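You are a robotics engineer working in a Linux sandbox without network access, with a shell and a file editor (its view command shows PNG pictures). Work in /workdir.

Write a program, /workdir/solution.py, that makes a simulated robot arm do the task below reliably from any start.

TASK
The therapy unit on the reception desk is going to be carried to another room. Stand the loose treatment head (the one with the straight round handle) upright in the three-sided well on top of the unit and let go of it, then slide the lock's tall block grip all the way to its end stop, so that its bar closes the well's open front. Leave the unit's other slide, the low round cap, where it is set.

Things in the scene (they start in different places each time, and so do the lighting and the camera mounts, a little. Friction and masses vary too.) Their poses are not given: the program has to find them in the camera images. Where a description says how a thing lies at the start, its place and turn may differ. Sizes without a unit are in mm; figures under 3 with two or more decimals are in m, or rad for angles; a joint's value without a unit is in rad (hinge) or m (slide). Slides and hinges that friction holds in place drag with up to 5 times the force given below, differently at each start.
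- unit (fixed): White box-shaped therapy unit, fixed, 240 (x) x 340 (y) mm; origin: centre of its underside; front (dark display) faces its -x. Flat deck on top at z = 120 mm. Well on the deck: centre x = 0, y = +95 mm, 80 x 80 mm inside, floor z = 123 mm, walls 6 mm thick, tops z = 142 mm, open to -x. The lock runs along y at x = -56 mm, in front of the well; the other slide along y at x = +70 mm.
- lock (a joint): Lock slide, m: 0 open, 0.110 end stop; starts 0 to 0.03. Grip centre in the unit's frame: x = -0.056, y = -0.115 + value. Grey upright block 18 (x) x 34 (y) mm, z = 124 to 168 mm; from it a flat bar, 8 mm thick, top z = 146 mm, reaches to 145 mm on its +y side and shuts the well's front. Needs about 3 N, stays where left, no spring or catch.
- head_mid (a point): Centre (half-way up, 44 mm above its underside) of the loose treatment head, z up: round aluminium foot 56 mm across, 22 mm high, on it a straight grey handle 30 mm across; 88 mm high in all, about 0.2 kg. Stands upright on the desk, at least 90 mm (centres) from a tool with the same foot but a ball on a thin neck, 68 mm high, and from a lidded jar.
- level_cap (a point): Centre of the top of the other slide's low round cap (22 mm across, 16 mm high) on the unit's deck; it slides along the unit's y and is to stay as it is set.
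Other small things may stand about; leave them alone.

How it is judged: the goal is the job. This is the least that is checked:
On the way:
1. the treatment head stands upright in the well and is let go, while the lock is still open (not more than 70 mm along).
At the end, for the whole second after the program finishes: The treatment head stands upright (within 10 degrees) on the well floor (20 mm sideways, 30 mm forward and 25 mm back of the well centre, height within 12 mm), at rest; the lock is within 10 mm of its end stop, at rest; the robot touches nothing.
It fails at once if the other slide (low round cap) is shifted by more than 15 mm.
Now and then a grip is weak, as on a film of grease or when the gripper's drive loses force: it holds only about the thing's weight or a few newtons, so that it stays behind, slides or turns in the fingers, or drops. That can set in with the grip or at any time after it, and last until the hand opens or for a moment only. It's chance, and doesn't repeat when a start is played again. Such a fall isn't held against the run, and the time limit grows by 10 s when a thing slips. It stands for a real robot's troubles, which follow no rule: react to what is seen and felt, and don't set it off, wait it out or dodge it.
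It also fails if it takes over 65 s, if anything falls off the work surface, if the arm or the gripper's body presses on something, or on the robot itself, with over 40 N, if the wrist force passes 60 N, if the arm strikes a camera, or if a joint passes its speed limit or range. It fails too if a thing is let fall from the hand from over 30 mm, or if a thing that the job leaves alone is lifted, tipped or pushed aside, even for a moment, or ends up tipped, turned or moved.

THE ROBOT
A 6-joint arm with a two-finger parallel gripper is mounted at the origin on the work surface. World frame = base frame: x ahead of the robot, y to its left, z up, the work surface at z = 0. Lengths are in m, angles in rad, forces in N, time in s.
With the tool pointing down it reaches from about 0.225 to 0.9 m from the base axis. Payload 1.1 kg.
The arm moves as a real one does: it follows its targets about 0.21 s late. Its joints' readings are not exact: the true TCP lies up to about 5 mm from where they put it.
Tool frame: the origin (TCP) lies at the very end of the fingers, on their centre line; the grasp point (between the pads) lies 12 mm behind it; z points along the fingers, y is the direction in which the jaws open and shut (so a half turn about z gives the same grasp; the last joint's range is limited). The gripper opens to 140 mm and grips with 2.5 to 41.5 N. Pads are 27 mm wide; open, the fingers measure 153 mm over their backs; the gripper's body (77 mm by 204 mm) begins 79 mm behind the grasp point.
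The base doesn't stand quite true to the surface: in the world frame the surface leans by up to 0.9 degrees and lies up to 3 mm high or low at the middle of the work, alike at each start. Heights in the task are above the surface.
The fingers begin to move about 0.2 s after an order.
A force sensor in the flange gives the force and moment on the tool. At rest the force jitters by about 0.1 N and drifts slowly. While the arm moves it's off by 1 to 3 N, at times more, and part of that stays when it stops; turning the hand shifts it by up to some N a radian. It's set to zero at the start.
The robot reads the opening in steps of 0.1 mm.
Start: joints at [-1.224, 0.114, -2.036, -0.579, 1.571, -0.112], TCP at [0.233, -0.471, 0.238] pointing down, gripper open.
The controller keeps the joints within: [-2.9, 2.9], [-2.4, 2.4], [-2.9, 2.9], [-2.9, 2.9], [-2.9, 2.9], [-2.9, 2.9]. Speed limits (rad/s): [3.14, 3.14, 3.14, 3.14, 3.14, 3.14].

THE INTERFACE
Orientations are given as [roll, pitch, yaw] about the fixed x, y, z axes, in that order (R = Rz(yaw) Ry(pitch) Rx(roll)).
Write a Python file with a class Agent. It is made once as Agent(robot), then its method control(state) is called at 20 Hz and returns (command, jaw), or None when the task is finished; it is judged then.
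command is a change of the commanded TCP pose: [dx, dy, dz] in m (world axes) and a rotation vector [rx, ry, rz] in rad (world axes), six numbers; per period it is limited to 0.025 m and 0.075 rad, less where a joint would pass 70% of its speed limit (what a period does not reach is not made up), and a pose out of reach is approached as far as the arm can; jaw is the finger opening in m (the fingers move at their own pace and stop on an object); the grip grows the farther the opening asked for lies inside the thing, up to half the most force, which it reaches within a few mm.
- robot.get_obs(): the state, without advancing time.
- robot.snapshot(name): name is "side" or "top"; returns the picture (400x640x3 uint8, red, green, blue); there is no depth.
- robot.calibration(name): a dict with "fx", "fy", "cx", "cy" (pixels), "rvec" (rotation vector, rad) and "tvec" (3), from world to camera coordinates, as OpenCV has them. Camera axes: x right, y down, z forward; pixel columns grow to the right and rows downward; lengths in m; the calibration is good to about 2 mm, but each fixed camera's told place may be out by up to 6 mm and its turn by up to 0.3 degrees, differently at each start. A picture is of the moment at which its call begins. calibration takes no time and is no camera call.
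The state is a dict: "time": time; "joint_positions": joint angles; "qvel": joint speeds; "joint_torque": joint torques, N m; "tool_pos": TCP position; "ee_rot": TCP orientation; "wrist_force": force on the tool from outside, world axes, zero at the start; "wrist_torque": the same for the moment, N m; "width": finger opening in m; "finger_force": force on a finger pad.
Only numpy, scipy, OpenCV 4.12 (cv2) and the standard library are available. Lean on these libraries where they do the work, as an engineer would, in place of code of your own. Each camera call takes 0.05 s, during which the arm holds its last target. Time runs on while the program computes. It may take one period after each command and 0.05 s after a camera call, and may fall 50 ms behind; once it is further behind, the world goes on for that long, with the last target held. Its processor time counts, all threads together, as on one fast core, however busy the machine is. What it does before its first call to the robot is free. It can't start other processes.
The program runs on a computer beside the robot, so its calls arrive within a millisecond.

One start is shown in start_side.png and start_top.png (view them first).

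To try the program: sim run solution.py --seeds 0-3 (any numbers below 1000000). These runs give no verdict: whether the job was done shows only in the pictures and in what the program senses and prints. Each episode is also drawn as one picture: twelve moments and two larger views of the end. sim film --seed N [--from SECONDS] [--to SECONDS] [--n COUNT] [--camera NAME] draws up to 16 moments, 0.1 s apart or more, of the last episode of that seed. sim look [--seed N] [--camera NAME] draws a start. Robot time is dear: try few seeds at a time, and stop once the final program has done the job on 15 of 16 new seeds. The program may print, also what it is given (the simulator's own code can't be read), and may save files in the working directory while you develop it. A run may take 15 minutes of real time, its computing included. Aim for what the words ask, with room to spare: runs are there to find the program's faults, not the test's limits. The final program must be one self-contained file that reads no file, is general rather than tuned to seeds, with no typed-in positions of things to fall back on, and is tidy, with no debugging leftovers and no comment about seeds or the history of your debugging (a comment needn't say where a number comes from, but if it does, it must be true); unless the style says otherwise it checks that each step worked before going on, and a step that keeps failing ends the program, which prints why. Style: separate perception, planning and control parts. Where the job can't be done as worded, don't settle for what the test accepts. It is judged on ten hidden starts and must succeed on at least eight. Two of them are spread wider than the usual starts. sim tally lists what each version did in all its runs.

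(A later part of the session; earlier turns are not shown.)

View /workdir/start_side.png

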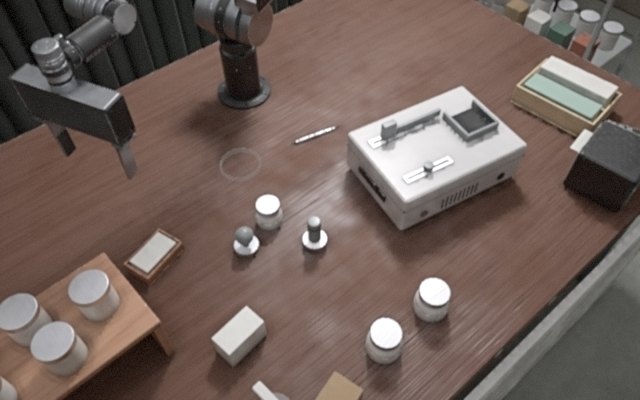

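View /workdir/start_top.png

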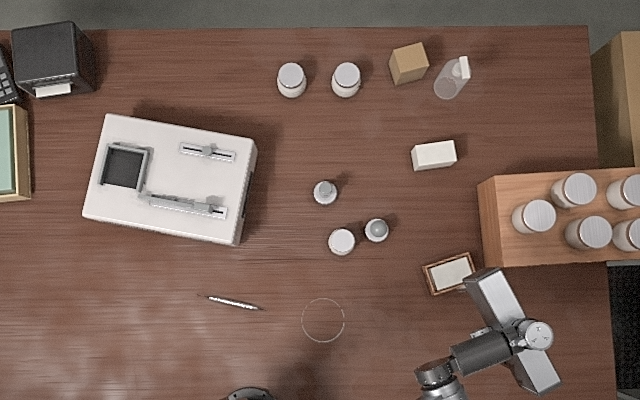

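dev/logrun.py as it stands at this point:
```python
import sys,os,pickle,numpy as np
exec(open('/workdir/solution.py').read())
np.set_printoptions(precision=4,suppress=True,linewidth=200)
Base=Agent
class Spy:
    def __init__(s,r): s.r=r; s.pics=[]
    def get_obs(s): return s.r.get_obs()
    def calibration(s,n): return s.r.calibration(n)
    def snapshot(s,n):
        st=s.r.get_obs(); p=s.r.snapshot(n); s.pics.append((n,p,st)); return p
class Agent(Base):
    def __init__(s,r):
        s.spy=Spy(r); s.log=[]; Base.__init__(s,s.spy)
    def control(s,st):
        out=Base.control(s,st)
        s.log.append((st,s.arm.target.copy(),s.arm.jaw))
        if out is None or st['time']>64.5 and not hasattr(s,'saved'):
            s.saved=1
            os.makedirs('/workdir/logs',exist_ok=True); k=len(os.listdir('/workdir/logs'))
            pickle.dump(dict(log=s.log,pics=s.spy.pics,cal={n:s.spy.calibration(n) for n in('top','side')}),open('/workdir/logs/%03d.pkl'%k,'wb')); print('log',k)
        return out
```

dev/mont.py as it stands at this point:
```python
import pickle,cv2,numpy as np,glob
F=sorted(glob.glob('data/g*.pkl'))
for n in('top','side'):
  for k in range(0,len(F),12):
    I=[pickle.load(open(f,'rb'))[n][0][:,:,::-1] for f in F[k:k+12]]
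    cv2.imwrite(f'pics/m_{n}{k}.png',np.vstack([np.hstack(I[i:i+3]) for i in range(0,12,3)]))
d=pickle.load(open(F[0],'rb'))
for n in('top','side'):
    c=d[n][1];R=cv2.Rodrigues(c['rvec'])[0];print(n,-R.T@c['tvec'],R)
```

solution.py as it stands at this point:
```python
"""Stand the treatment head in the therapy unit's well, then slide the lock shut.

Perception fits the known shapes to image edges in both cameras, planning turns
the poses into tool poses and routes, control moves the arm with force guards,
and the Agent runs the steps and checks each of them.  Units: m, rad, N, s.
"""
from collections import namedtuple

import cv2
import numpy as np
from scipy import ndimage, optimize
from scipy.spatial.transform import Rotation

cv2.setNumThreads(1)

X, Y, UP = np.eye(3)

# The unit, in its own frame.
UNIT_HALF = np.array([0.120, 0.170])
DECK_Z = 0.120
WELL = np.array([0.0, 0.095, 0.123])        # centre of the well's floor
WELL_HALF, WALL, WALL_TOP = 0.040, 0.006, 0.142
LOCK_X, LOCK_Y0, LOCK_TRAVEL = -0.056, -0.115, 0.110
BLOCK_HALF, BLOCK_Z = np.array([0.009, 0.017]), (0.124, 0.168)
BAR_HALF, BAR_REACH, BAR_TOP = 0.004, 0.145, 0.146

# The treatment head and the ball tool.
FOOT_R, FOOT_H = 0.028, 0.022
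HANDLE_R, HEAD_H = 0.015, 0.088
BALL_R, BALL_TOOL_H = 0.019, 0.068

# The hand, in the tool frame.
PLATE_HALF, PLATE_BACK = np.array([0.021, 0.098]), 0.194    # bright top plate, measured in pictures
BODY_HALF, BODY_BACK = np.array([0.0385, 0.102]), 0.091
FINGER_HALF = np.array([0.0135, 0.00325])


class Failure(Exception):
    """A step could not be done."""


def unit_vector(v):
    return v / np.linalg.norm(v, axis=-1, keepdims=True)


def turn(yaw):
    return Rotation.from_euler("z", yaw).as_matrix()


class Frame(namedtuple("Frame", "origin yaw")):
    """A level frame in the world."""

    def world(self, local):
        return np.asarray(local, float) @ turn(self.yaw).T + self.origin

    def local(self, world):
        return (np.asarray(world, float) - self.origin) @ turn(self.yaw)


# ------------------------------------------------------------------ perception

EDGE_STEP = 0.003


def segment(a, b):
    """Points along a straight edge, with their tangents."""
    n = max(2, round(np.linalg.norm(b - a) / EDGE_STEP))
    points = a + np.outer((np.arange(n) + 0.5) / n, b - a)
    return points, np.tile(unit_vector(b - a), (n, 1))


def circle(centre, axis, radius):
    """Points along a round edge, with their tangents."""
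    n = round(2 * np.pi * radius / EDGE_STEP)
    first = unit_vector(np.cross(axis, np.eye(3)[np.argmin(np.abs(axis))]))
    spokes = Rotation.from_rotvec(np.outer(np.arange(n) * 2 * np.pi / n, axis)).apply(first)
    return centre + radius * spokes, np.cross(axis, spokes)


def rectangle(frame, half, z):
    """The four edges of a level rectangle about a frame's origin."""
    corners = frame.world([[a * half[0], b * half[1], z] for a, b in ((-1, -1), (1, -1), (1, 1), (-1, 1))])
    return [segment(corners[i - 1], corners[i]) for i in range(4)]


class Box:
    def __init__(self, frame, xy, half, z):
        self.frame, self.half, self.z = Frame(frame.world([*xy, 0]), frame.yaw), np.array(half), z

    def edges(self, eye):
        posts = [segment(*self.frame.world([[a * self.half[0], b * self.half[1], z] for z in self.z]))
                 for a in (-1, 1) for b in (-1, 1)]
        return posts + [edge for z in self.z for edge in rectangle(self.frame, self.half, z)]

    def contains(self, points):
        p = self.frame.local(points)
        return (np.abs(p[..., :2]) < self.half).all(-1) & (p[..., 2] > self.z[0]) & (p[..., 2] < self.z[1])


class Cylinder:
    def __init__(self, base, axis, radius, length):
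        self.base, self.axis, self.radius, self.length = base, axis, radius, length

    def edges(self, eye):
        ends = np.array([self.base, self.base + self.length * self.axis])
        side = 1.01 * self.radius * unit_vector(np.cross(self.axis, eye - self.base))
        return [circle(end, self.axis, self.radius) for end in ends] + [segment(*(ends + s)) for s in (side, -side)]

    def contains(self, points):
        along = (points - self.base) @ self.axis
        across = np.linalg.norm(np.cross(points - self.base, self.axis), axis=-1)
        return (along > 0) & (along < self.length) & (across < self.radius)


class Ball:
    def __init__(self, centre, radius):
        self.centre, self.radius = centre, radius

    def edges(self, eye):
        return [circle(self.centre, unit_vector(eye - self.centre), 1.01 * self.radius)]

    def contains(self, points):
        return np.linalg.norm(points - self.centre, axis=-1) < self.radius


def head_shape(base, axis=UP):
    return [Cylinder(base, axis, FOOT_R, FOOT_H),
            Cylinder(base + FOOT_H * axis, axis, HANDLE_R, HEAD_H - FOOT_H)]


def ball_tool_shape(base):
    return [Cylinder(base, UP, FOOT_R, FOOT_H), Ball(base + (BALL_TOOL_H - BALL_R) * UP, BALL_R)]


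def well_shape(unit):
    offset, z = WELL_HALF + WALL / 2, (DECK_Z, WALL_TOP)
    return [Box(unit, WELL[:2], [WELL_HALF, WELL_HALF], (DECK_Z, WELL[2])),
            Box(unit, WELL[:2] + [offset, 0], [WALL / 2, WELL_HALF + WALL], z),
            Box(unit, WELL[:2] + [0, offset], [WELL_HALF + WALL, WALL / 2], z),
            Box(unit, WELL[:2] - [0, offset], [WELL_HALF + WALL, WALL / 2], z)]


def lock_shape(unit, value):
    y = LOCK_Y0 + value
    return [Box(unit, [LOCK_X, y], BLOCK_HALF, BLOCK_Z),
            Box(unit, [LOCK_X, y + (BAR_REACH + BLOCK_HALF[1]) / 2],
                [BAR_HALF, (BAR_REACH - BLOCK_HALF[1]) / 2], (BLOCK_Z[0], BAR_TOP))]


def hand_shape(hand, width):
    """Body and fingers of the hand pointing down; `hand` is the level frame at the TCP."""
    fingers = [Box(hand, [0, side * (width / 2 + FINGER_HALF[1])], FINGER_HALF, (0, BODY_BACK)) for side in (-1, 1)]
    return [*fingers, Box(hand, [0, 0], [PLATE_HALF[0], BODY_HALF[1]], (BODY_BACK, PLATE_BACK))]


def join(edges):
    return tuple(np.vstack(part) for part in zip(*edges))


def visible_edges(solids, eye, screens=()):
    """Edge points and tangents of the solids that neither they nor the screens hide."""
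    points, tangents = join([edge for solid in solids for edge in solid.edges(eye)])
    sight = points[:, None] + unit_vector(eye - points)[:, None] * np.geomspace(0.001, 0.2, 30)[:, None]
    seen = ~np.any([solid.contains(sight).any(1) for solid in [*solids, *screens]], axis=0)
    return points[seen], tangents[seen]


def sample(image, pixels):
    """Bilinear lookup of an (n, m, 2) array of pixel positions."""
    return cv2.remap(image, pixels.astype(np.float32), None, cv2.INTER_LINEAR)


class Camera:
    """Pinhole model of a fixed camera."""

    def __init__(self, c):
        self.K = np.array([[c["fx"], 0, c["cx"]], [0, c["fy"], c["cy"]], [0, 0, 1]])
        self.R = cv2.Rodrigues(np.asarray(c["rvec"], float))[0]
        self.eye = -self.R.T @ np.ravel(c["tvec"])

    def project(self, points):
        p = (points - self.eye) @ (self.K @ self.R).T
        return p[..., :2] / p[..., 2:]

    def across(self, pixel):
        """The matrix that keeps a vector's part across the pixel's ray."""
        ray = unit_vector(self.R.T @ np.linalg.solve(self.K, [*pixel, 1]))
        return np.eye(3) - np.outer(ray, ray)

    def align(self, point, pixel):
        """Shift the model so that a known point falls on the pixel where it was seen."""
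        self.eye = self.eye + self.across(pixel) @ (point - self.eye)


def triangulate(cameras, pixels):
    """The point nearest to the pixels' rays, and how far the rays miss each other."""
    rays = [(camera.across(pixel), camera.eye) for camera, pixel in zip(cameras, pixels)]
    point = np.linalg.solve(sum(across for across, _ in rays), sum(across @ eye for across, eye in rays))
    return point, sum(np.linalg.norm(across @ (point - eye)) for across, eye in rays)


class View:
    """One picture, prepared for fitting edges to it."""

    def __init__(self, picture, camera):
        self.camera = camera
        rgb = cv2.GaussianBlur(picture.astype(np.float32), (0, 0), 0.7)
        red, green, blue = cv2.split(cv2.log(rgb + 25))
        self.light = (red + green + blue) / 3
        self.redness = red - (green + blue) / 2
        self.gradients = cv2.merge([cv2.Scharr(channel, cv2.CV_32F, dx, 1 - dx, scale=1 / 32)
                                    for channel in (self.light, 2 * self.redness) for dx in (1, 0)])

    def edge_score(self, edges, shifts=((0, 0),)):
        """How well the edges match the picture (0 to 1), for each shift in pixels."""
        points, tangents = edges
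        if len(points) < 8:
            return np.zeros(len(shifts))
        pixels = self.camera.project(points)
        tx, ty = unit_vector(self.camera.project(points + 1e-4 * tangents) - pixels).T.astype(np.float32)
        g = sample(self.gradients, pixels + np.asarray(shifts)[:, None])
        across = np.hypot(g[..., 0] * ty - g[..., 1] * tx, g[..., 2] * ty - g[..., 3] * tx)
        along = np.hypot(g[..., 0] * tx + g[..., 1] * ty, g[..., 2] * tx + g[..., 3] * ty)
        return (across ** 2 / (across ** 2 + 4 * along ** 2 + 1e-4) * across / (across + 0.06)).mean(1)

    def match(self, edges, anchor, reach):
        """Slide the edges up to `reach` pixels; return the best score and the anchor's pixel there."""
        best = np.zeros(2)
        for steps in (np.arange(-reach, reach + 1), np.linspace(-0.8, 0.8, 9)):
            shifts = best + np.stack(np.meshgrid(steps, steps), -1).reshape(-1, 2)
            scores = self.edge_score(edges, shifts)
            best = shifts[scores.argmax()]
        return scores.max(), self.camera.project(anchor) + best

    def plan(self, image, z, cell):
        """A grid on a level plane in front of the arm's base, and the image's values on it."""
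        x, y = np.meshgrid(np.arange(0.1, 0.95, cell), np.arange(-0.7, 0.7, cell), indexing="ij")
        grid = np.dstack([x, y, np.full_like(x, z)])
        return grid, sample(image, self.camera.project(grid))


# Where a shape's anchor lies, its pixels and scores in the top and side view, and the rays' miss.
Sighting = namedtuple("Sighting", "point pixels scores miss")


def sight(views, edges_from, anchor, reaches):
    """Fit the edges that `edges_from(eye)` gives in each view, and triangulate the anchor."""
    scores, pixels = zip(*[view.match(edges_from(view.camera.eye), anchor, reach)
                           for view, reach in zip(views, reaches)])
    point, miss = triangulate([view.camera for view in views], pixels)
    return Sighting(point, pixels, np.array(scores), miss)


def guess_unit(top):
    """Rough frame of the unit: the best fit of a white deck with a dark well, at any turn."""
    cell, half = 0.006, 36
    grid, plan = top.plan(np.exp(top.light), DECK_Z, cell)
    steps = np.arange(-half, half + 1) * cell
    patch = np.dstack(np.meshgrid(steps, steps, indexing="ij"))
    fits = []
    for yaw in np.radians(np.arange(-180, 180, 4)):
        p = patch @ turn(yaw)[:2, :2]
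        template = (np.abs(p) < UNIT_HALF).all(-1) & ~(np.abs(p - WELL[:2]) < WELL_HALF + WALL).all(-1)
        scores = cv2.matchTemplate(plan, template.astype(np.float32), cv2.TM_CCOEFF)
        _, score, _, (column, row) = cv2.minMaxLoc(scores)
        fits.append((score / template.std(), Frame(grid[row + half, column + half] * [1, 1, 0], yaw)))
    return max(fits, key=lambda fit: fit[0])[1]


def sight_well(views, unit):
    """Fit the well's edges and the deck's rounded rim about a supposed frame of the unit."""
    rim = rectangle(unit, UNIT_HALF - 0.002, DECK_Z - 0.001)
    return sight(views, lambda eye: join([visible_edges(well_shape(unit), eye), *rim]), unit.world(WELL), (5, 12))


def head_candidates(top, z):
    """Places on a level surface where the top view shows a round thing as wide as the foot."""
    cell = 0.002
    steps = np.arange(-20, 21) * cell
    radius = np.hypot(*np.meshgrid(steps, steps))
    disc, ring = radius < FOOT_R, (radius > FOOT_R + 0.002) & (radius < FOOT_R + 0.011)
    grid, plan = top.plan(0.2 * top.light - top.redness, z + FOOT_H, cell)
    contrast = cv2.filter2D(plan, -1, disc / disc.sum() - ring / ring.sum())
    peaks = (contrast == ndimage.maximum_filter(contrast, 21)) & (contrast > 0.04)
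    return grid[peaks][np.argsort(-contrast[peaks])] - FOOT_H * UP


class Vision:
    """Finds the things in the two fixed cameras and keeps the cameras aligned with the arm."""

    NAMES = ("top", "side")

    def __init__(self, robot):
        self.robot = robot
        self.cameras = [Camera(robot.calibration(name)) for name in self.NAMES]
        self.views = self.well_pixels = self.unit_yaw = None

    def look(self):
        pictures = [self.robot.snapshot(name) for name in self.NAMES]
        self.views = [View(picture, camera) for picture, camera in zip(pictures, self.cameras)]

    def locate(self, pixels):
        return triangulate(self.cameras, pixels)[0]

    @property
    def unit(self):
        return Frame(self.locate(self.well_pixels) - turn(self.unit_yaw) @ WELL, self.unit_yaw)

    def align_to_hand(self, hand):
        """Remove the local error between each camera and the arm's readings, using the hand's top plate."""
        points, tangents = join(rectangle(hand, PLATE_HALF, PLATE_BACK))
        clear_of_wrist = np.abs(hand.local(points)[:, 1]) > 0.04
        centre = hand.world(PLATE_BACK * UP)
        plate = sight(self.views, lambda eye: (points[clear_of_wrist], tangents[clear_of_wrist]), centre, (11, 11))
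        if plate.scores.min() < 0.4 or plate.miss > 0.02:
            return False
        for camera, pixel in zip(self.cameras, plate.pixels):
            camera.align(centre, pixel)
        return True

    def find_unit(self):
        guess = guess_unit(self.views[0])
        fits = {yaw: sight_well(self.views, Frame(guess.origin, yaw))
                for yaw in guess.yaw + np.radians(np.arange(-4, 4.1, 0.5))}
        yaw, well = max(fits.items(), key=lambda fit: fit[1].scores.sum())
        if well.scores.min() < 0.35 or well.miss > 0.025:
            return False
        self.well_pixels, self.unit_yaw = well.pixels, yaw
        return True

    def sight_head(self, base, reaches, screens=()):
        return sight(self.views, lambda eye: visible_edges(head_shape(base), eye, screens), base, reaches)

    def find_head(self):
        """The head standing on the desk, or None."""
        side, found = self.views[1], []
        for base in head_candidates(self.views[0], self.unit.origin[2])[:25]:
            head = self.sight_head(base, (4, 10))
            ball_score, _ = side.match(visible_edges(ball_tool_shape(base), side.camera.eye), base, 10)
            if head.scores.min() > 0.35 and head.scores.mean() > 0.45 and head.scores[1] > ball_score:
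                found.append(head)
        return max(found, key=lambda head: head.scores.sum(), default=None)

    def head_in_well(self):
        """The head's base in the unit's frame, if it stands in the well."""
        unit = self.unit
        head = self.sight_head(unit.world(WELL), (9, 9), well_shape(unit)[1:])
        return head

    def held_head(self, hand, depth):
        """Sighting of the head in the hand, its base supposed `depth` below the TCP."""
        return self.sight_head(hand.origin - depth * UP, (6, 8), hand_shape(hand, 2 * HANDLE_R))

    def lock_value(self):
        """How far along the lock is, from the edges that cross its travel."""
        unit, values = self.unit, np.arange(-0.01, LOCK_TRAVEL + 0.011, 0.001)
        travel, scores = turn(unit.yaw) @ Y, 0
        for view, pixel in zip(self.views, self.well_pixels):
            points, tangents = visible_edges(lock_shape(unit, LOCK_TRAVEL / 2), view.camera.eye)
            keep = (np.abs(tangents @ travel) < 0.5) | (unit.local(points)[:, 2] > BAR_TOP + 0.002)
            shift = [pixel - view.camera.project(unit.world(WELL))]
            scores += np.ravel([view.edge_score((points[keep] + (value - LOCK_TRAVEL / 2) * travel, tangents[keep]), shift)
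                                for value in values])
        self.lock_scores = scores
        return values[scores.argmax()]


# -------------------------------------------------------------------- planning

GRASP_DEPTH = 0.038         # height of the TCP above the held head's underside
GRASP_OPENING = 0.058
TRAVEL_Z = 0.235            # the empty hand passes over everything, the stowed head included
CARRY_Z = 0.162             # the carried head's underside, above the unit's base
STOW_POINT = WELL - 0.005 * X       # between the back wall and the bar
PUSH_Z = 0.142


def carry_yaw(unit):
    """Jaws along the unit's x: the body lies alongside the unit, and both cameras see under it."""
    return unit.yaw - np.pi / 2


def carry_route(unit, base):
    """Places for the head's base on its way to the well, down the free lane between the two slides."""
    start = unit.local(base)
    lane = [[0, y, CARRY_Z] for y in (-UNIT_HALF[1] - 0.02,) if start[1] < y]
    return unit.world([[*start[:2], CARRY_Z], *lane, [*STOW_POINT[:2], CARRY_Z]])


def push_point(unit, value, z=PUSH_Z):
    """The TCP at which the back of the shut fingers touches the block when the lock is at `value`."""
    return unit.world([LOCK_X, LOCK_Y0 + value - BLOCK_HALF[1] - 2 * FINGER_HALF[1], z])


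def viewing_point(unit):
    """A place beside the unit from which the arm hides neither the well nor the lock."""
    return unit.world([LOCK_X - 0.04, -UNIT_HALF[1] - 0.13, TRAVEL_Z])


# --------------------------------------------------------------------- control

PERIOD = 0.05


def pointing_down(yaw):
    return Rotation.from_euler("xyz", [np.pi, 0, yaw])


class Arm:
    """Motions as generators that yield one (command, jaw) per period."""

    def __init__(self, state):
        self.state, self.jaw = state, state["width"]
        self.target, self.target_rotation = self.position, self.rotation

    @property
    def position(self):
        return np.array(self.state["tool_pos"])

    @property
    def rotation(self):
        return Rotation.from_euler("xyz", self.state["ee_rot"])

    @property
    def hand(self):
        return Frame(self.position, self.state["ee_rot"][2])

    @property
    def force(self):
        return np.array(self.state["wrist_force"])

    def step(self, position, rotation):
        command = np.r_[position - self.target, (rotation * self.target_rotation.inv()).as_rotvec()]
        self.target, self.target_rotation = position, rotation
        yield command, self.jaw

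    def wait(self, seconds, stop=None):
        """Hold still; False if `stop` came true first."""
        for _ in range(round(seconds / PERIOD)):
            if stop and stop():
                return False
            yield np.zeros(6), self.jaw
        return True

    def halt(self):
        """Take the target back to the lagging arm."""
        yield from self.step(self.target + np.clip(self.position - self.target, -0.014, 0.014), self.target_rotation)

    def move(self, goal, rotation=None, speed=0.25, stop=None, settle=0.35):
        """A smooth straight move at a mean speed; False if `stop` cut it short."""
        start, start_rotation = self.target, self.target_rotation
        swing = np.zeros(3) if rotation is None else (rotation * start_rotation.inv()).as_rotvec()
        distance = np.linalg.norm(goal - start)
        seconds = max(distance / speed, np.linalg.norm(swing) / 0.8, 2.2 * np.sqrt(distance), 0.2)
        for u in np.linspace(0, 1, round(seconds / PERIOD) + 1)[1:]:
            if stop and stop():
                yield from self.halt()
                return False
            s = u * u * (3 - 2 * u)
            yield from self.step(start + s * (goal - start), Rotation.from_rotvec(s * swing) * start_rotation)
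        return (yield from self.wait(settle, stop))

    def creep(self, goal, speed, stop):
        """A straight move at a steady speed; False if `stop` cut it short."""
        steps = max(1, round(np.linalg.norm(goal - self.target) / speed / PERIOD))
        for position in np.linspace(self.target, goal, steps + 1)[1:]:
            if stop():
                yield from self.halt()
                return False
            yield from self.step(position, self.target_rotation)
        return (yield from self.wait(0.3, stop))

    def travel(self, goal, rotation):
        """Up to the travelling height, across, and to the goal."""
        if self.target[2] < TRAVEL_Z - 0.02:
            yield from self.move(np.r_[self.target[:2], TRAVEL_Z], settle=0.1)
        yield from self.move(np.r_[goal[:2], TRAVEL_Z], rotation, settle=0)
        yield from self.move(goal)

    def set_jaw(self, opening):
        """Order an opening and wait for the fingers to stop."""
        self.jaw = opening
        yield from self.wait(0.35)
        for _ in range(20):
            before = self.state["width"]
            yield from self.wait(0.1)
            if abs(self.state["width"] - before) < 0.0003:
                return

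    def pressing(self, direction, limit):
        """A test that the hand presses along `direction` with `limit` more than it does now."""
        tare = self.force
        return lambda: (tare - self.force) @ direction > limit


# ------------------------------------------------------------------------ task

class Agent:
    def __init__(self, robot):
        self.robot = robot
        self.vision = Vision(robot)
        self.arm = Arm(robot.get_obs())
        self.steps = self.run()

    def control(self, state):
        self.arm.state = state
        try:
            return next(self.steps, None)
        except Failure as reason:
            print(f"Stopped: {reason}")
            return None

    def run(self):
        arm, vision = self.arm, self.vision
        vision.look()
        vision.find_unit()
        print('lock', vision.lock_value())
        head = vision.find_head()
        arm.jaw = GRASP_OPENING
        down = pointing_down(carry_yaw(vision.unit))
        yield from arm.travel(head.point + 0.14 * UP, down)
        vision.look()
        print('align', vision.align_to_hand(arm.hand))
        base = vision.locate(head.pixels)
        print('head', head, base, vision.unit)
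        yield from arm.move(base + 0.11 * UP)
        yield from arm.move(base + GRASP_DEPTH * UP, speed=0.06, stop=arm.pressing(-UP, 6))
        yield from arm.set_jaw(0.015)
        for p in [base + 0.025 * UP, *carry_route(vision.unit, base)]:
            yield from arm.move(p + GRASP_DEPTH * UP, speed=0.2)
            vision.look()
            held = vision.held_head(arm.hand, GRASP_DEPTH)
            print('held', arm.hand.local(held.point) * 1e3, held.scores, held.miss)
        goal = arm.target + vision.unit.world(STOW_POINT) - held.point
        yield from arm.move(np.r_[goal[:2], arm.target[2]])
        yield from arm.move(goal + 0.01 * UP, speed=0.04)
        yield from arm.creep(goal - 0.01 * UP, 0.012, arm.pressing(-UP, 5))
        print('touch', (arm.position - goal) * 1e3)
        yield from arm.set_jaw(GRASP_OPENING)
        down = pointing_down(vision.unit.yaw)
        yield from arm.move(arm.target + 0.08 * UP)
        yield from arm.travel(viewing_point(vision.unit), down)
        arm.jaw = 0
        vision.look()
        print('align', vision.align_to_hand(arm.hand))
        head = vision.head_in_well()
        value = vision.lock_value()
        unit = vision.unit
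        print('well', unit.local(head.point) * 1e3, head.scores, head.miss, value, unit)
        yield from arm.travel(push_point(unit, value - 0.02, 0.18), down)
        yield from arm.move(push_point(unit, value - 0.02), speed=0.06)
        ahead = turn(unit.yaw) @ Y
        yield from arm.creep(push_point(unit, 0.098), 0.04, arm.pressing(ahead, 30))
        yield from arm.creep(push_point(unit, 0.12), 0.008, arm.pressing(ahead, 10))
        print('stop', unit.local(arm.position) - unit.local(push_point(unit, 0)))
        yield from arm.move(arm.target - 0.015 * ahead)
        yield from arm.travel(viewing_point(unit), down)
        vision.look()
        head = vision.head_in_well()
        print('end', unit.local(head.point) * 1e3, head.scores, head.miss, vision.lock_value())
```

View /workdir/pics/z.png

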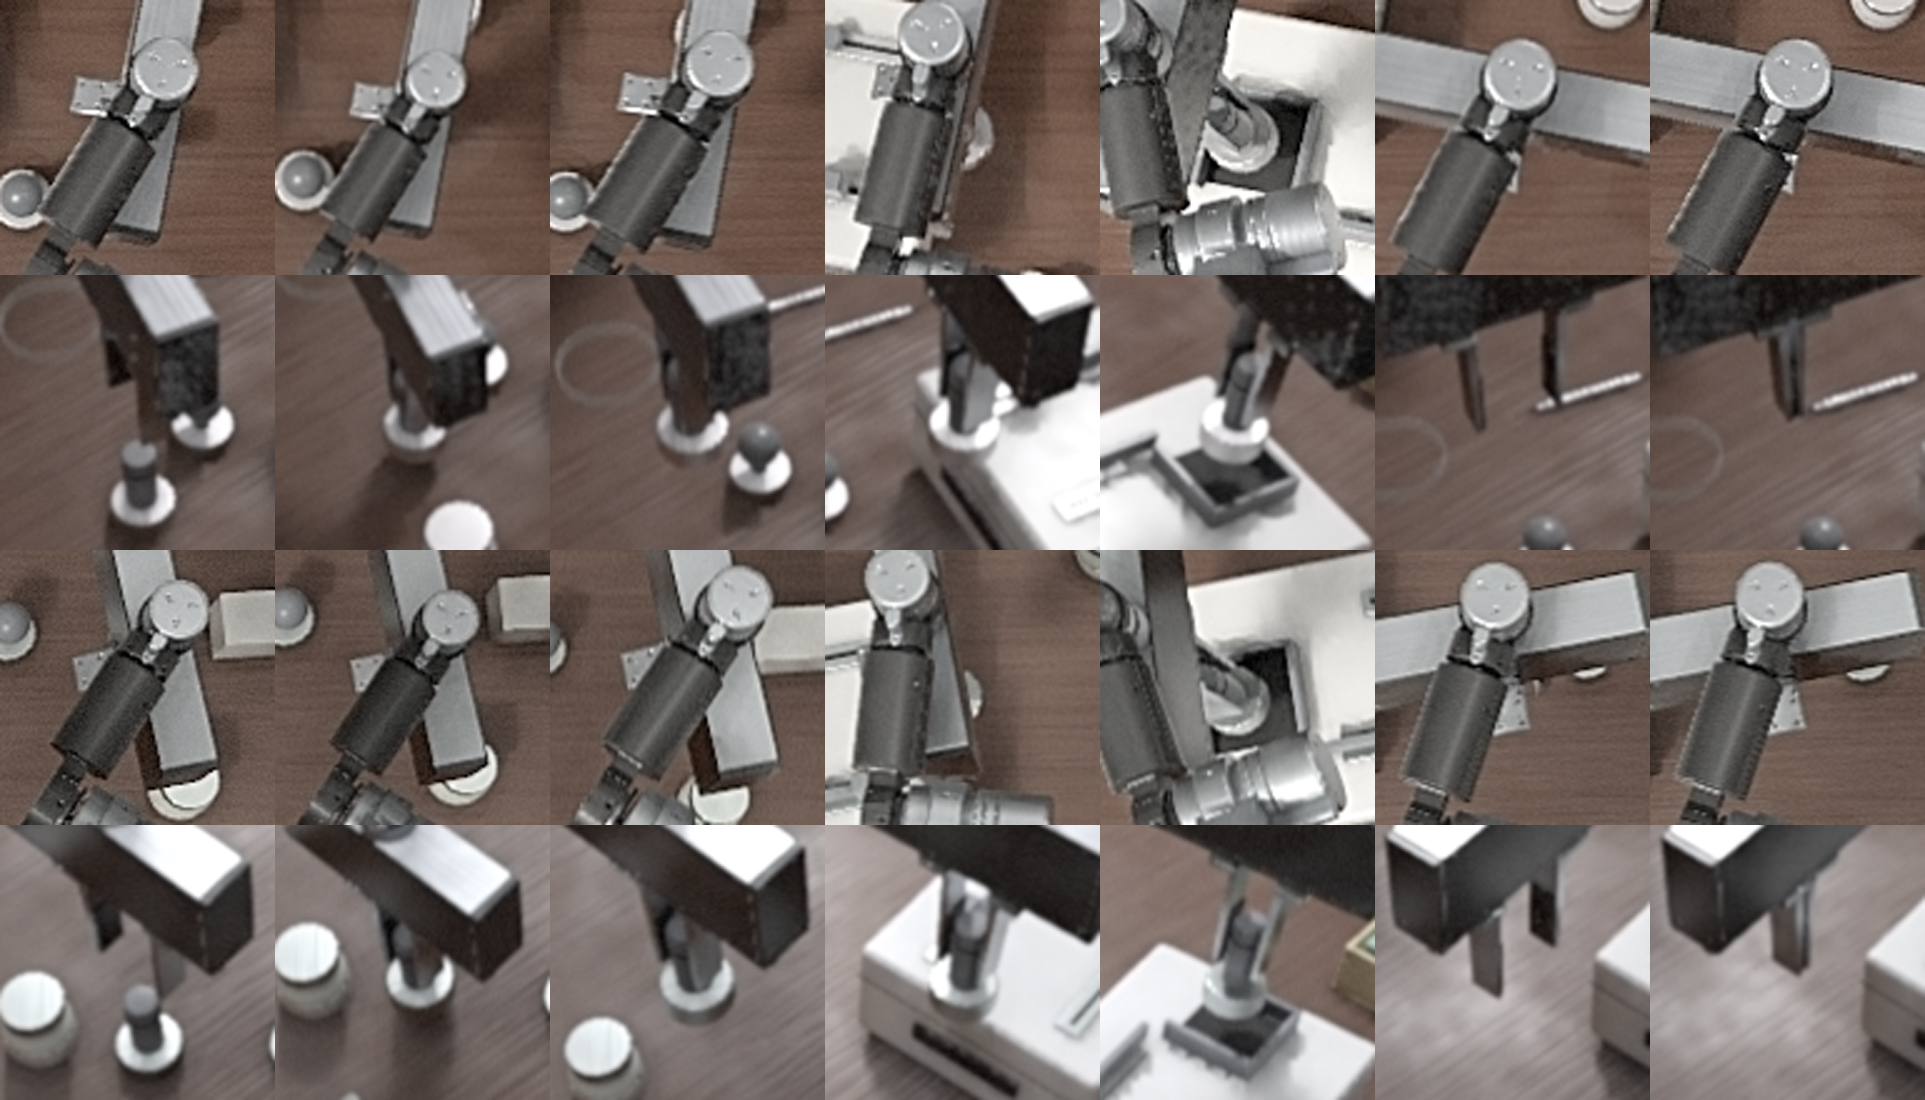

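```bash
cd /workdir; python3 - <<'E'
s=open('solution.py').read()
a=s.index('    def sight_head(self'); b=s.index('    def lock_value')
s=s[:a]+'''    def sight_head(self, base, reaches, screens=()):
        return sight(self.views, lambda eye: visible_edges(head_shape(base), eye, screens), base, reaches)

    def is_head(self, head):
        """Whether a sighting is good in both views and fits the head better than the ball tool."""
        side = self.views[1]
        ball_score, _ = side.match(visible_edges(ball_tool_shape(head.point), side.camera.eye), head.point, 6)
        return head.scores.min() > 0.35 and head.scores.mean() > 0.45 and head.scores[1] > ball_score

    def find_head(self, on_deck_too):
        """Sighting of the head standing on the desk or the deck, or None."""
        unit = self.unit
        fits = [self.sight_head(base, (4, 10)) for base in head_candidates(self.views[0], unit.origin[2])[:25]]
        if on_deck_too:
            fits += [self.sight_head(unit.world([x, y, DECK_Z]), (10, 10))
                     for x in np.linspace(-0.1, 0.1, 6) for y in np.linspace(-0.14, 0.14, 8)]
        fits.sort(key=lambda head: -head.scores.sum())
        return next(filter(self.is_head, fits[:6]), None)

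    def head_is_stowed(self):
        """Whether the head stands upright on the well's floor, clear of the bar's path."""
        unit = self.unit
        head = self.sight_head(unit.world(WELL), (9, 9), well_shape(unit)[1:])
        x, y, z = unit.local(head.point) - WELL
        return head.scores.min() > 0.35 and head.scores.mean() > 0.43 and -0.022 < x < 0.016 and abs(y) < 0.016 and abs(z) < 0.008

    def held_depth(self, hand, depths):
        """Which of the depths below the TCP the held head's underside is at, by the side view."""
        side, screens = self.views[1], hand_shape(hand, 2 * HANDLE_R)
        bases = hand.origin - np.outer(depths, UP)
        points, tangents = visible_edges(head_shape(bases[len(bases) // 2])[:1], side.camera.eye,
                                         screens + head_shape(bases[len(bases) // 2])[1:])
        shifts = [(du, 0) for du in range(-3, 4)]
        scores = [side.edge_score((points + base - bases[len(bases) // 2], tangents), shifts).max() for base in bases]
        return depths[np.argmax(scores)]

    def held_head(self, hand, depth):
        """The held head's base where both cameras see under the hand, or None."""
        head = self.sight_head(hand.origin - depth * UP, (4, 4), hand_shape(hand, 2 * HANDLE_R))
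        return head.point if head.scores.min() > 0.3 and head.miss < 0.006 else None

'''+s[b:]
s=s.replace("        self.lock_scores = scores\n","")
a=s.index('class Agent:')
s=s[:a]+'''class Agent:
    def __init__(self, robot):
        self.vision = Vision(robot)
        self.arm = Arm(robot.get_obs())
        self.home = self.arm.position, self.arm.rotation
        self.steps = self.run()

    def control(self, state):
        self.arm.state = state
        try:
            return next(self.steps, None)
        except Failure as reason:
            self.say(f"Stopped: {reason}")
            return None

    def say(self, text):
        print(f"{self.arm.state['time']:5.1f} s  {text}")

    def run(self):
        yield from self.insist(self.survey, "find the unit")
        yield from self.insist(self.stow_head, "stand the head in the well")
        yield from self.insist(self.close_lock, "close the lock")
        self.say("Done: the head stands in the well and the lock is at its end stop")

    def insist(self, step, what):
        """Repeat a step until it goes through."""
        for attempt in range(ATTEMPTS):
            try:
                return (yield from step(attempt))
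            except Setback as reason:
                self.say(f"Setback: {reason}")
        raise Failure(f"could not {what} in {ATTEMPTS} attempts")

    def survey(self, attempt):
        yield from self.arm.wait(0.1)
        self.vision.look()
        if not self.vision.find_unit():
            raise Setback("the unit is not seen")

    def stow_head(self, attempt):
        arm, vision = self.arm, self.vision
        if attempt:
            arm.jaw = GRASP_OPENING
            yield from arm.travel(*self.home)
            vision.look()
            if vision.head_is_stowed():
                return (yield from self.step_back())
        head = vision.find_head(on_deck_too=attempt > 0)
        if head is None:
            raise Setback("no standing head is seen")
        base = yield from self.approach(head)
        yield from self.pick_up(base)
        yield from self.carry(base)
        yield from self.set_in_well()
        yield from self.step_back()
        if not vision.head_is_stowed():
            raise Setback("the head does not stand in the well")

    def approach(self, head):
        """Bring the open hand over the head; return the head's base as the arm has it."""
        arm, vision = self.arm, self.vision
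        arm.jaw = GRASP_OPENING
        yield from arm.travel(vision.locate(head.pixels) + HOVER * UP, pointing_down(carry_yaw(vision.unit)))
        vision.look()
        vision.align_to_hand(arm.hand)
        if not vision.aligned:
            raise Setback("the cameras do not see the hand")
        base = vision.locate(head.pixels)
        yield from arm.move(base + (HEAD_H + 0.015) * UP, settle=0.1)
        return base

    def pick_up(self, base):
        """Grip the handle and lift the head to the carrying height, gripping anew if it slips."""
        arm = self.arm
        grasp = base + GRASP_DEPTH * UP
        for _ in range(ATTEMPTS):
            if not (yield from arm.move(grasp, speed=0.05, stop=arm.pressing(-UP, 6), settle=0.2)):
                raise Setback("the fingers met something on the way down")
            yield from arm.set_jaw(GRIP_ORDER)
            if abs(arm.state["width"] - 2 * HANDLE_R) > 0.003:
                yield from arm.set_jaw(GRASP_OPENING)
                raise Setback("the fingers did not close on the handle")
            for goal in (grasp + TEST_LIFT * UP, carry_route(self.vision.unit, base)[0] + GRASP_DEPTH * UP):
                held = yield from arm.move(goal, speed=0.15, stop=self.grip_is_weak, settle=0.25)
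                if not held or self.measure_depth() > GRASP_DEPTH + SLIP:
                    break
            else:
                return
            self.say("The grip is weak: setting the head down to grip it again")
            yield from self.put_back(base)
        raise Setback("the head keeps slipping")

    def head_is_gone(self):
        return self.arm.state["width"] < 2 * HANDLE_R - 0.005

    def grip_is_weak(self):
        return self.head_is_gone() or self.arm.state["finger_force"] < FIRM_GRIP

    def measure_depth(self):
        """How far the held head's underside hangs below the TCP."""
        self.vision.look()
        if self.head_is_gone():
            raise Setback("the head slipped out of the fingers")
        depth = self.vision.held_depth(self.arm.hand, np.arange(GRASP_DEPTH - 0.008, HEAD_H, 0.002))
        print('depth', depth)
        return depth

    def put_back(self, base):
        """Lower the head onto the place it was taken from, and let go."""
        arm = self.arm
        touched = arm.pressing(-UP, 5)
        near = base + (self.measure_depth() + 0.012) * UP
        if arm.target[2] > near[2]:
            yield from arm.move(near, speed=0.15, stop=lambda: touched() or self.head_is_gone(), settle=0)
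        yield from arm.creep(base + (GRASP_DEPTH - 0.004) * UP, 0.025, lambda: touched() or self.head_is_gone())
        if self.head_is_gone():
            raise Setback("the head slipped out of the fingers")
        yield from arm.set_jaw(GRASP_OPENING)

    def carry(self, base):
        """Take the head to above the well, raising the hand by as much as the head slides down."""
        arm, depth = self.arm, GRASP_DEPTH
        for point in carry_route(self.vision.unit, base)[1:]:
            goal = point + depth * UP
            if goal[2] > arm.target[2] + SLIP / 2:
                yield from arm.move(np.r_[arm.target[:2], goal[2]], speed=0.05, stop=self.head_is_gone, settle=0)
            for _ in range(ATTEMPTS):
                blocked = arm.pressing(unit_vector(goal - arm.target), 6)
                arrived = yield from arm.move(goal, speed=0.2, stop=lambda: blocked() or self.head_is_gone())
                depth = self.measure_depth()
                if arrived:
                    break
                self.say("The carried head met something: going higher")
                goal[2] += 0.02
                yield from arm.move(np.r_[arm.target[:2], goal[2]], speed=0.05, stop=self.head_is_gone)
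            else:
                raise Failure("the way to the well stays blocked")

    def set_in_well(self):
        """Centre the head over the well by sight, lower it until it stands, and let go."""
        arm, vision = self.arm, self.vision
        for _ in range(ATTEMPTS):
            above, depth = arm.target, self.measure_depth()
            base = vision.held_head(arm.hand, depth)
            print('held', None if base is None else arm.hand.local(base))
            if base is None:
                base = arm.position - depth * UP
            goal = arm.position + vision.unit.world(STOW_POINT) - base
            lowest = vision.unit.world(WELL)[2] + GRASP_DEPTH - 0.008
            touched = arm.pressing(-UP, 5)
            yield from arm.move(np.r_[goal[:2], above[2]], settle=0.1)
            yield from arm.creep(np.r_[goal[:2], lowest], 0.02, lambda: touched() or self.head_is_gone())
            print('touch', arm.position - goal)
            if arm.position[2] - goal[2] < 0.009 or self.rests_on_well_floor():
                return (yield from arm.set_jaw(GRASP_OPENING))
            self.say("The head met the well's wall: aiming again")
            yield from arm.move(above, speed=0.05)
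        raise Failure("the head does not go down into the well")

    def rests_on_well_floor(self):
        return self.arm.position[2] - self.measure_depth() < self.vision.unit.world(WELL)[2] + 0.009

    def step_back(self):
        """Go to where the well and the lock can be seen, and look."""
        arm, vision = self.arm, self.vision
        yield from arm.travel(viewing_point(vision.unit), pointing_down(vision.unit.yaw))
        vision.look()
        vision.align_to_hand(arm.hand)

    def close_lock(self, attempt):
        """Push the block along with the shut fingers until the end stop is felt, then check by sight."""
        arm, vision = self.arm, self.vision
        unit, behind = vision.unit, vision.lock_value() - 0.02
        ahead = turn(unit.yaw) @ Y
        arm.jaw = 0.0
        yield from arm.travel(push_point(unit, behind, BLOCK_Z[1] + 0.015), pointing_down(unit.yaw))
        if (yield from arm.move(push_point(unit, behind), speed=0.04, stop=arm.pressing(-UP, 6), settle=0.2)):
            overload = arm.pressing(ahead, MAX_PUSH)
            yield from arm.creep(push_point(unit, max(behind, LOCK_TRAVEL - 0.012)), 0.04, overload)
            at_stop = arm.pressing(ahead, 0, )
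            at_stop = arm.pressing(ahead, STOP_PUSH)
            yield from arm.creep(push_point(unit, LOCK_TRAVEL + 0.015), 0.008, lambda: at_stop() or overload())
            print('stop', unit.local(arm.position) - unit.local(push_point(unit, 0)))
            yield from arm.move(arm.target - 0.015 * ahead, settle=0.1)
        yield from self.step_back()
        if not vision.head_is_stowed():
            raise Failure("the head no longer stands in the well")
        value = vision.lock_value()
        print('lock', value)
        if value < LOCK_TRAVEL - 0.005:
            raise Setback(f"the lock is only {value * 1000:.0f} mm along")
'''
s=s.replace("            at_stop = arm.pressing(ahead, 0, )\n","")
s=s.replace('''class Failure(Exception):
    """A step could not be done."""
''','''class Setback(Exception):
    """A step went wrong and may be tried again."""


class Failure(Exception):
    """The job cannot go on."""
''')
s=s.replace('''GRASP_OPENING = 0.058
''','''GRASP_OPENING = 0.058
HOVER = 0.13                # height of the TCP above the head's underside while the cameras are aligned
TEST_LIFT = 0.022
''')
s=s.replace('''-- task

''','''-- task

ATTEMPTS = 4
GRIP_ORDER = 0.015          # far enough inside the handle for the full grip
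FIRM_GRIP = 12.0            # least pad force of a sound grip
SLIP = 0.011                # a slide in the fingers that calls for a new grip
MAX_PUSH = 25.0
STOP_PUSH = 7.0             # rise over the lock's drag that marks its end stop


''',1)
s=s.replace('''self.unit_yaw = None
''','''self.unit_yaw = None
        self.aligned = False
''')
s=s.replace('''        if plate.scores.min() < 0.4 or plate.miss > 0.02:
            return False
        for camera, pixel in zip(self.cameras, plate.pixels):
            camera.align(centre, pixel)
        return True
''','''        print('plate', plate.scores, (plate.point - centre) * 1e3, plate.miss * 1e3)
        if plate.scores.min() > 0.4 and plate.miss < 0.02:
            for camera, pixel in zip(self.cameras, plate.pixels):
                camera.align(centre, pixel)
            self.aligned = True
''')
open('solution.py','w').write(s)
E
cat > dev/t3.py <<'E'
import pickle,glob,time
exec(open('solution.py').read())
np.set_printoptions(precision=3,suppress=True,linewidth=200)
class R:
    def __init__(s,d):s.d=d
    def calibration(s,n):return s.d[n][1]
    def snapshot(s,n):return s.d[n][0]
for f in sorted(glob.glob('data/g*.pkl')):
    v=Vision(R(pickle.load(open(f,'rb'))));v.look();ok=v.find_unit();t=time.time();h=v.find_head(True);t=time.time()-t;u=v.unit
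    print(f[-7:],ok,h.point,h.scores,round(v.lock_value(),3),'empty well',v.sight_head(u.world(WELL),(9,9),well_shape(u)[1:]).scores,v.head_is_stowed(),round(t,2),
      'deck',max((v.sight_head(u.world([x,y,DECK_Z]),(10,10)).scores for x in np.linspace(-.1,.1,6) for y in np.linspace(-.14,.14,8)),key=sum))
E
python3 dev/t3.py;  sim run dev/logrun.py --seeds 2-7
```

```text
000.pkl True [ 0.466 -0.228  0.01 ] [0.649 0.564] 0.03 empty well [0.204 0.235] False 0.61 deck [0.195 0.248]
001.pkl True [ 0.532 -0.305 -0.008] [0.665 0.592] 0.002 empty well [0.193 0.221] False 0.69 deck [0.219 0.223]
002.pkl True [ 0.439 -0.323 -0.001] [0.508 0.539] 0.021 empty well [0.213 0.248] False 0.71 deck [0.213 0.251]
003.pkl True [ 0.399 -0.246  0.002] [0.635 0.536] 0.029 empty well [0.209 0.243] False 0.72 deck [0.207 0.25 ]
004.pkl True [ 0.631 -0.307  0.004] [0.544 0.581] 0.022 empty well [0.219 0.238] False 0.67 deck [0.202 0.246]
005.pkl True [ 0.55  -0.204  0.001] [0.66  0.511] 0.03 empty well [0.202 0.209] False 0.67 deck [0.196 0.224]
006.pkl True [ 0.588 -0.395  0.007] [0.594 0.566] 0.025 empty well [0.158 0.226] False 0.64 deck [0.157 0.238]
007.pkl True [ 0.558 -0.382  0.005] [0.612 0.573] 0.02 empty well [0.24  0.193] False 0.63 deck [0.225 0.195]
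008.pkl True [ 0.356 -0.276  0.008] [0.655 0.521] 0.02 empty well [0.203 0.178] False 0.64 deck [0.236 0.161]
009.pkl True [ 0.436 -0.285  0.003] [0.669 0.537] 0.014 empty well [0.217 0.18 ] False 0.66 deck [0.218 0.18 ]
010.pkl True [ 0.497 -0.238  0.013] [0.655 0.478] 0.011 empty well [0.16 0.18] False 0.63 deck [0.191 0.189]
011.pkl True [ 0.518 -0.228 -0.004] [0.653 0.518] 0.026 empty well [0.219 0.216] False 0.64 deck [0.217 0.231]
012.pkl True [ 0.5   -0.319  0.007] [0.653 0.548] 0.027 empty well [0.239 0.203] False 0.64 deck [0.232 0.219]
013.pkl True [ 0.483 -0.23   0.015] [0.574 0.549] 0.031 empty well [0.184 0.244] False 0.65 deck [0.19  0.239]
014.pkl True [ 0.424 -0.269 -0.01 ] [0.637 0.514] 0.005 empty well [0.193 0.187] False 0.66 deck [0.189 0.198]
015.pkl True [ 0.564 -0.127 -0.002] [0.574 0.559] 0.01 empty well [0.211 0.2  ] False 0.7 deck [0.214 0.217]
016.pkl True [ 0.405 -0.39   0.006] [0.716 0.579] 0.009 empty well [0.185 0.207] False 0.67 deck [0.178 0.22 ]
017.pkl True [ 0.581 -0.29  -0.006] [0.56  0.569] 0.006 empty well [0.159 0.246] False 0.66 deck [0.213 0.203]
018.pkl True [ 0.646 -0.156  0.007] [0.609 0.542] 0.016 empty well [0.215 0.219] False 0.67 deck [0.211 0.233]
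019.pkl True [ 0.482 -0.201 -0.002] [0.647 0.548] 0.03 empty well [0.201 0.205] False 0.62 deck [0.193 0.225]
020.pkl True [ 0.594 -0.341  0.007] [0.542 0.601] 0.02 empty well [0.163 0.209] False 0.6 deck [0.172 0.225]
021.pkl True [ 0.526 -0.274 -0.001] [0.627 0.572] 0.009 empty well [0.195 0.213] False 0.62 deck [0.18  0.221]
022.pkl True [ 0.42  -0.431  0.006] [0.541 0.532] 0.025 empty well [0.192 0.177] False 0.6 deck [0.218 0.191]
023.pkl True [ 0.517 -0.349  0.008] [0.689 0.525] 0.011 empty well [0.216 0.208] False 0.61 deck [0.213 0.22 ]
seed 2: ran (29.81 s, 0.96 s of it while the program computed)
  peaks (forces smoothed over 0.04 s; joint_speed as a share of its limit): {'wrist_N': 23.34, 'joint_speed': 0.57}
  printed:
    plate [0.6118 0.4811] [ 9.6129  3.2364 -2.2682] 3.7806990618257035
    depth 0.04000000000000001
    depth 0.038000000000000006
    depth 0.03
    depth 0.032
    depth 0.032
    held [-0.0047 -0.0011 -0.0356]
    touch [ 0.0009 -0.0004  0.0002]
    plate [0.7663 0.6939] [-1.6683 -0.6787  0.9569] 0.9700704411312758
    stop [0.0008 0.1065 0.0008]
    plate [0.7678 0.6836] [-0.0928 -0.1418  0.019 ] 0.33823444831496563
    lock 0.1109999999999999
     28.4 s  Done: the head stands in the well and the lock is at its end stop
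    log 4
seed 3: ran (30.65 s, 0.95 s of it while the program computed)
  peaks (forces smoothed over 0.04 s; joint_speed as a share of its limit): {'wrist_N': 15.83, 'joint_speed': 0.57}
  printed:
    plate [0.5922 0.6301] [4.8274 2.1183 1.2712] 5.34712509628126
    depth 0.04000000000000001
    depth 0.036000000000000004
    depth 0.04000000000000001
    depth 0.04000000000000001
    depth 0.04000000000000001
    held [-0.0057 -0.0004 -0.0435]
    touch [ 0.0007 -0.0005 -0.0019]
    plate [0.7644 0.6555] [-0.5919 -1.4736 -1.6554] 0.8406567093405575
    stop [0.0003 0.1081 0.0009]
    plate [0.7646 0.6628] [-0.1439  0.7243  0.3118] 0.8983701327539189
    lock 0.1109999999999999
     29.2 s  Done: the head stands in the well and the lock is at its end stop
    log 2
seed 4: ran (30.3 s, 0.9 s of it while the program computed)
  peaks (forces smoothed over 0.04 s; joint_speed as a share of its limit): {'wrist_N': 16.19, 'joint_speed': 0.55}
  printed:
    plate [0.5902 0.5427] [-2.2965  1.7122 -3.5514] 0.6218836113935956
    depth 0.04000000000000001
    depth 0.038000000000000006
    depth 0.038000000000000006
    depth 0.032
    depth 0.034
    held [-0.001  -0.0002 -0.0349]
    touch [ 0.0009 -0.0004  0.0022]
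    plate [0.7479 0.6492] [-0.3958  1.4982  0.5821] 3.343166994386821
    stop [0.0004 0.1127 0.0007]
    plate [0.7458 0.6452] [ 0.2431 -0.0704  0.1976] 0.17634619488990436
    lock 0.1099999999999999
     28.9 s  Done: the head stands in the well and the lock is at its end stop
    log 3
seed 5: ran (33.1 s, 1.0 s of it while the program computed)
  peaks (forces smoothed over 0.04 s; joint_speed as a share of its limit): {'wrist_N': 20.02, 'joint_speed': 0.55}
  printed:
    plate [0.6364 0.5868] [-1.9029  1.9439 -3.1564] 0.4267465044976784
      6.1 s  The grip is weak: setting the head down to grip it again
    depth 0.04400000000000001
    depth 0.04000000000000001
    depth 0.04000000000000001
    depth 0.036000000000000004
    depth 0.034
    depth 0.034
    held [-0.0006  0.0012 -0.0339]
    touch [ 0.0007 -0.0004 -0.0001]
    plate [0.7389 0.7305] [1.0979 0.5096 3.2589] 4.109548171076239
    stop [0.0008 0.1113 0.0008]
    plate [0.7387 0.7314] [-0. -0.  0.] 5.215253466608156e-13
    lock 0.1119999999999999
     31.7 s  Done: the head stands in the well and the lock is at its end stop
    log 5
seed 6: ran (30.12 s, 0.82 s of it while the program computed)
  peaks (forces smoothed over 0.04 s; joint_speed as a share of its limit): {'wrist_N': 19.19, 'joint_speed': 0.56}
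  printed:
    plate [0.663  0.6232] [ 4.2008  4.1863 -0.254 ] 6.50367533855505
    depth 0.038000000000000006
    depth 0.036000000000000004
    depth 0.04000000000000001
    depth 0.038000000000000006
    depth 0.038000000000000006
    held [-0.0075 -0.0042 -0.0467]
    touch [ 0.001  -0.0004 -0.0003]
    plate [0.6405 0.699 ] [-3.264  -3.2293 -0.2173] 1.5449632557240105
    stop [0.0007 0.1047 0.0005]
    plate [0.6715 0.7002] [-0.8561  3.626  -1.6348] 4.937020318010224
    lock 0.1099999999999999
     28.7 s  Done: the head stands in the well and the lock is at its end stop
    log 6
seed 7: ran (31.42 s, 0.92 s of it while the program computed)
  peaks (forces smoothed over 0.04 s; joint_speed as a share of its limit): {'wrist_N': 16.36, 'joint_speed': 0.56}
  printed:
    plate [0.6374 0.607 ] [1.3298 1.9171 0.5205] 1.6562110263868133
    depth 0.038000000000000006
    depth 0.038000000000000006
    depth 0.038000000000000006
    depth 0.032
    depth 0.032
    held [ 0.0006 -0.0054 -0.0369]
    touch [ 0.0011 -0.0002  0.0018]
    plate [0.7839 0.6909] [-3.2722  1.175  -0.1381] 2.3168670069598623
    stop [0.0014 0.1115 0.0008]
    plate [0.7825 0.6877] [ 0.0604 -0.2136  0.1152] 0.2553813759079333
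    lock 0.1119999999999999
     30.0 s  Done: the head stands in the well and the lock is at its end stop
    log 7
seed 2 drawn, picture: /workdir/pics/film_33_2.png
seed 3 drawn, picture: /workdir/pics/film_33_3.png
seed 4 drawn, picture: /workdir/pics/film_33_4.png
seed 5 drawn, picture: /workdir/pics/film_33_5.png
seed 6 drawn, picture: /workdir/pics/film_33_6.png
seed 7 drawn, picture: /workdir/pics/film_33_7.png
6 run
```

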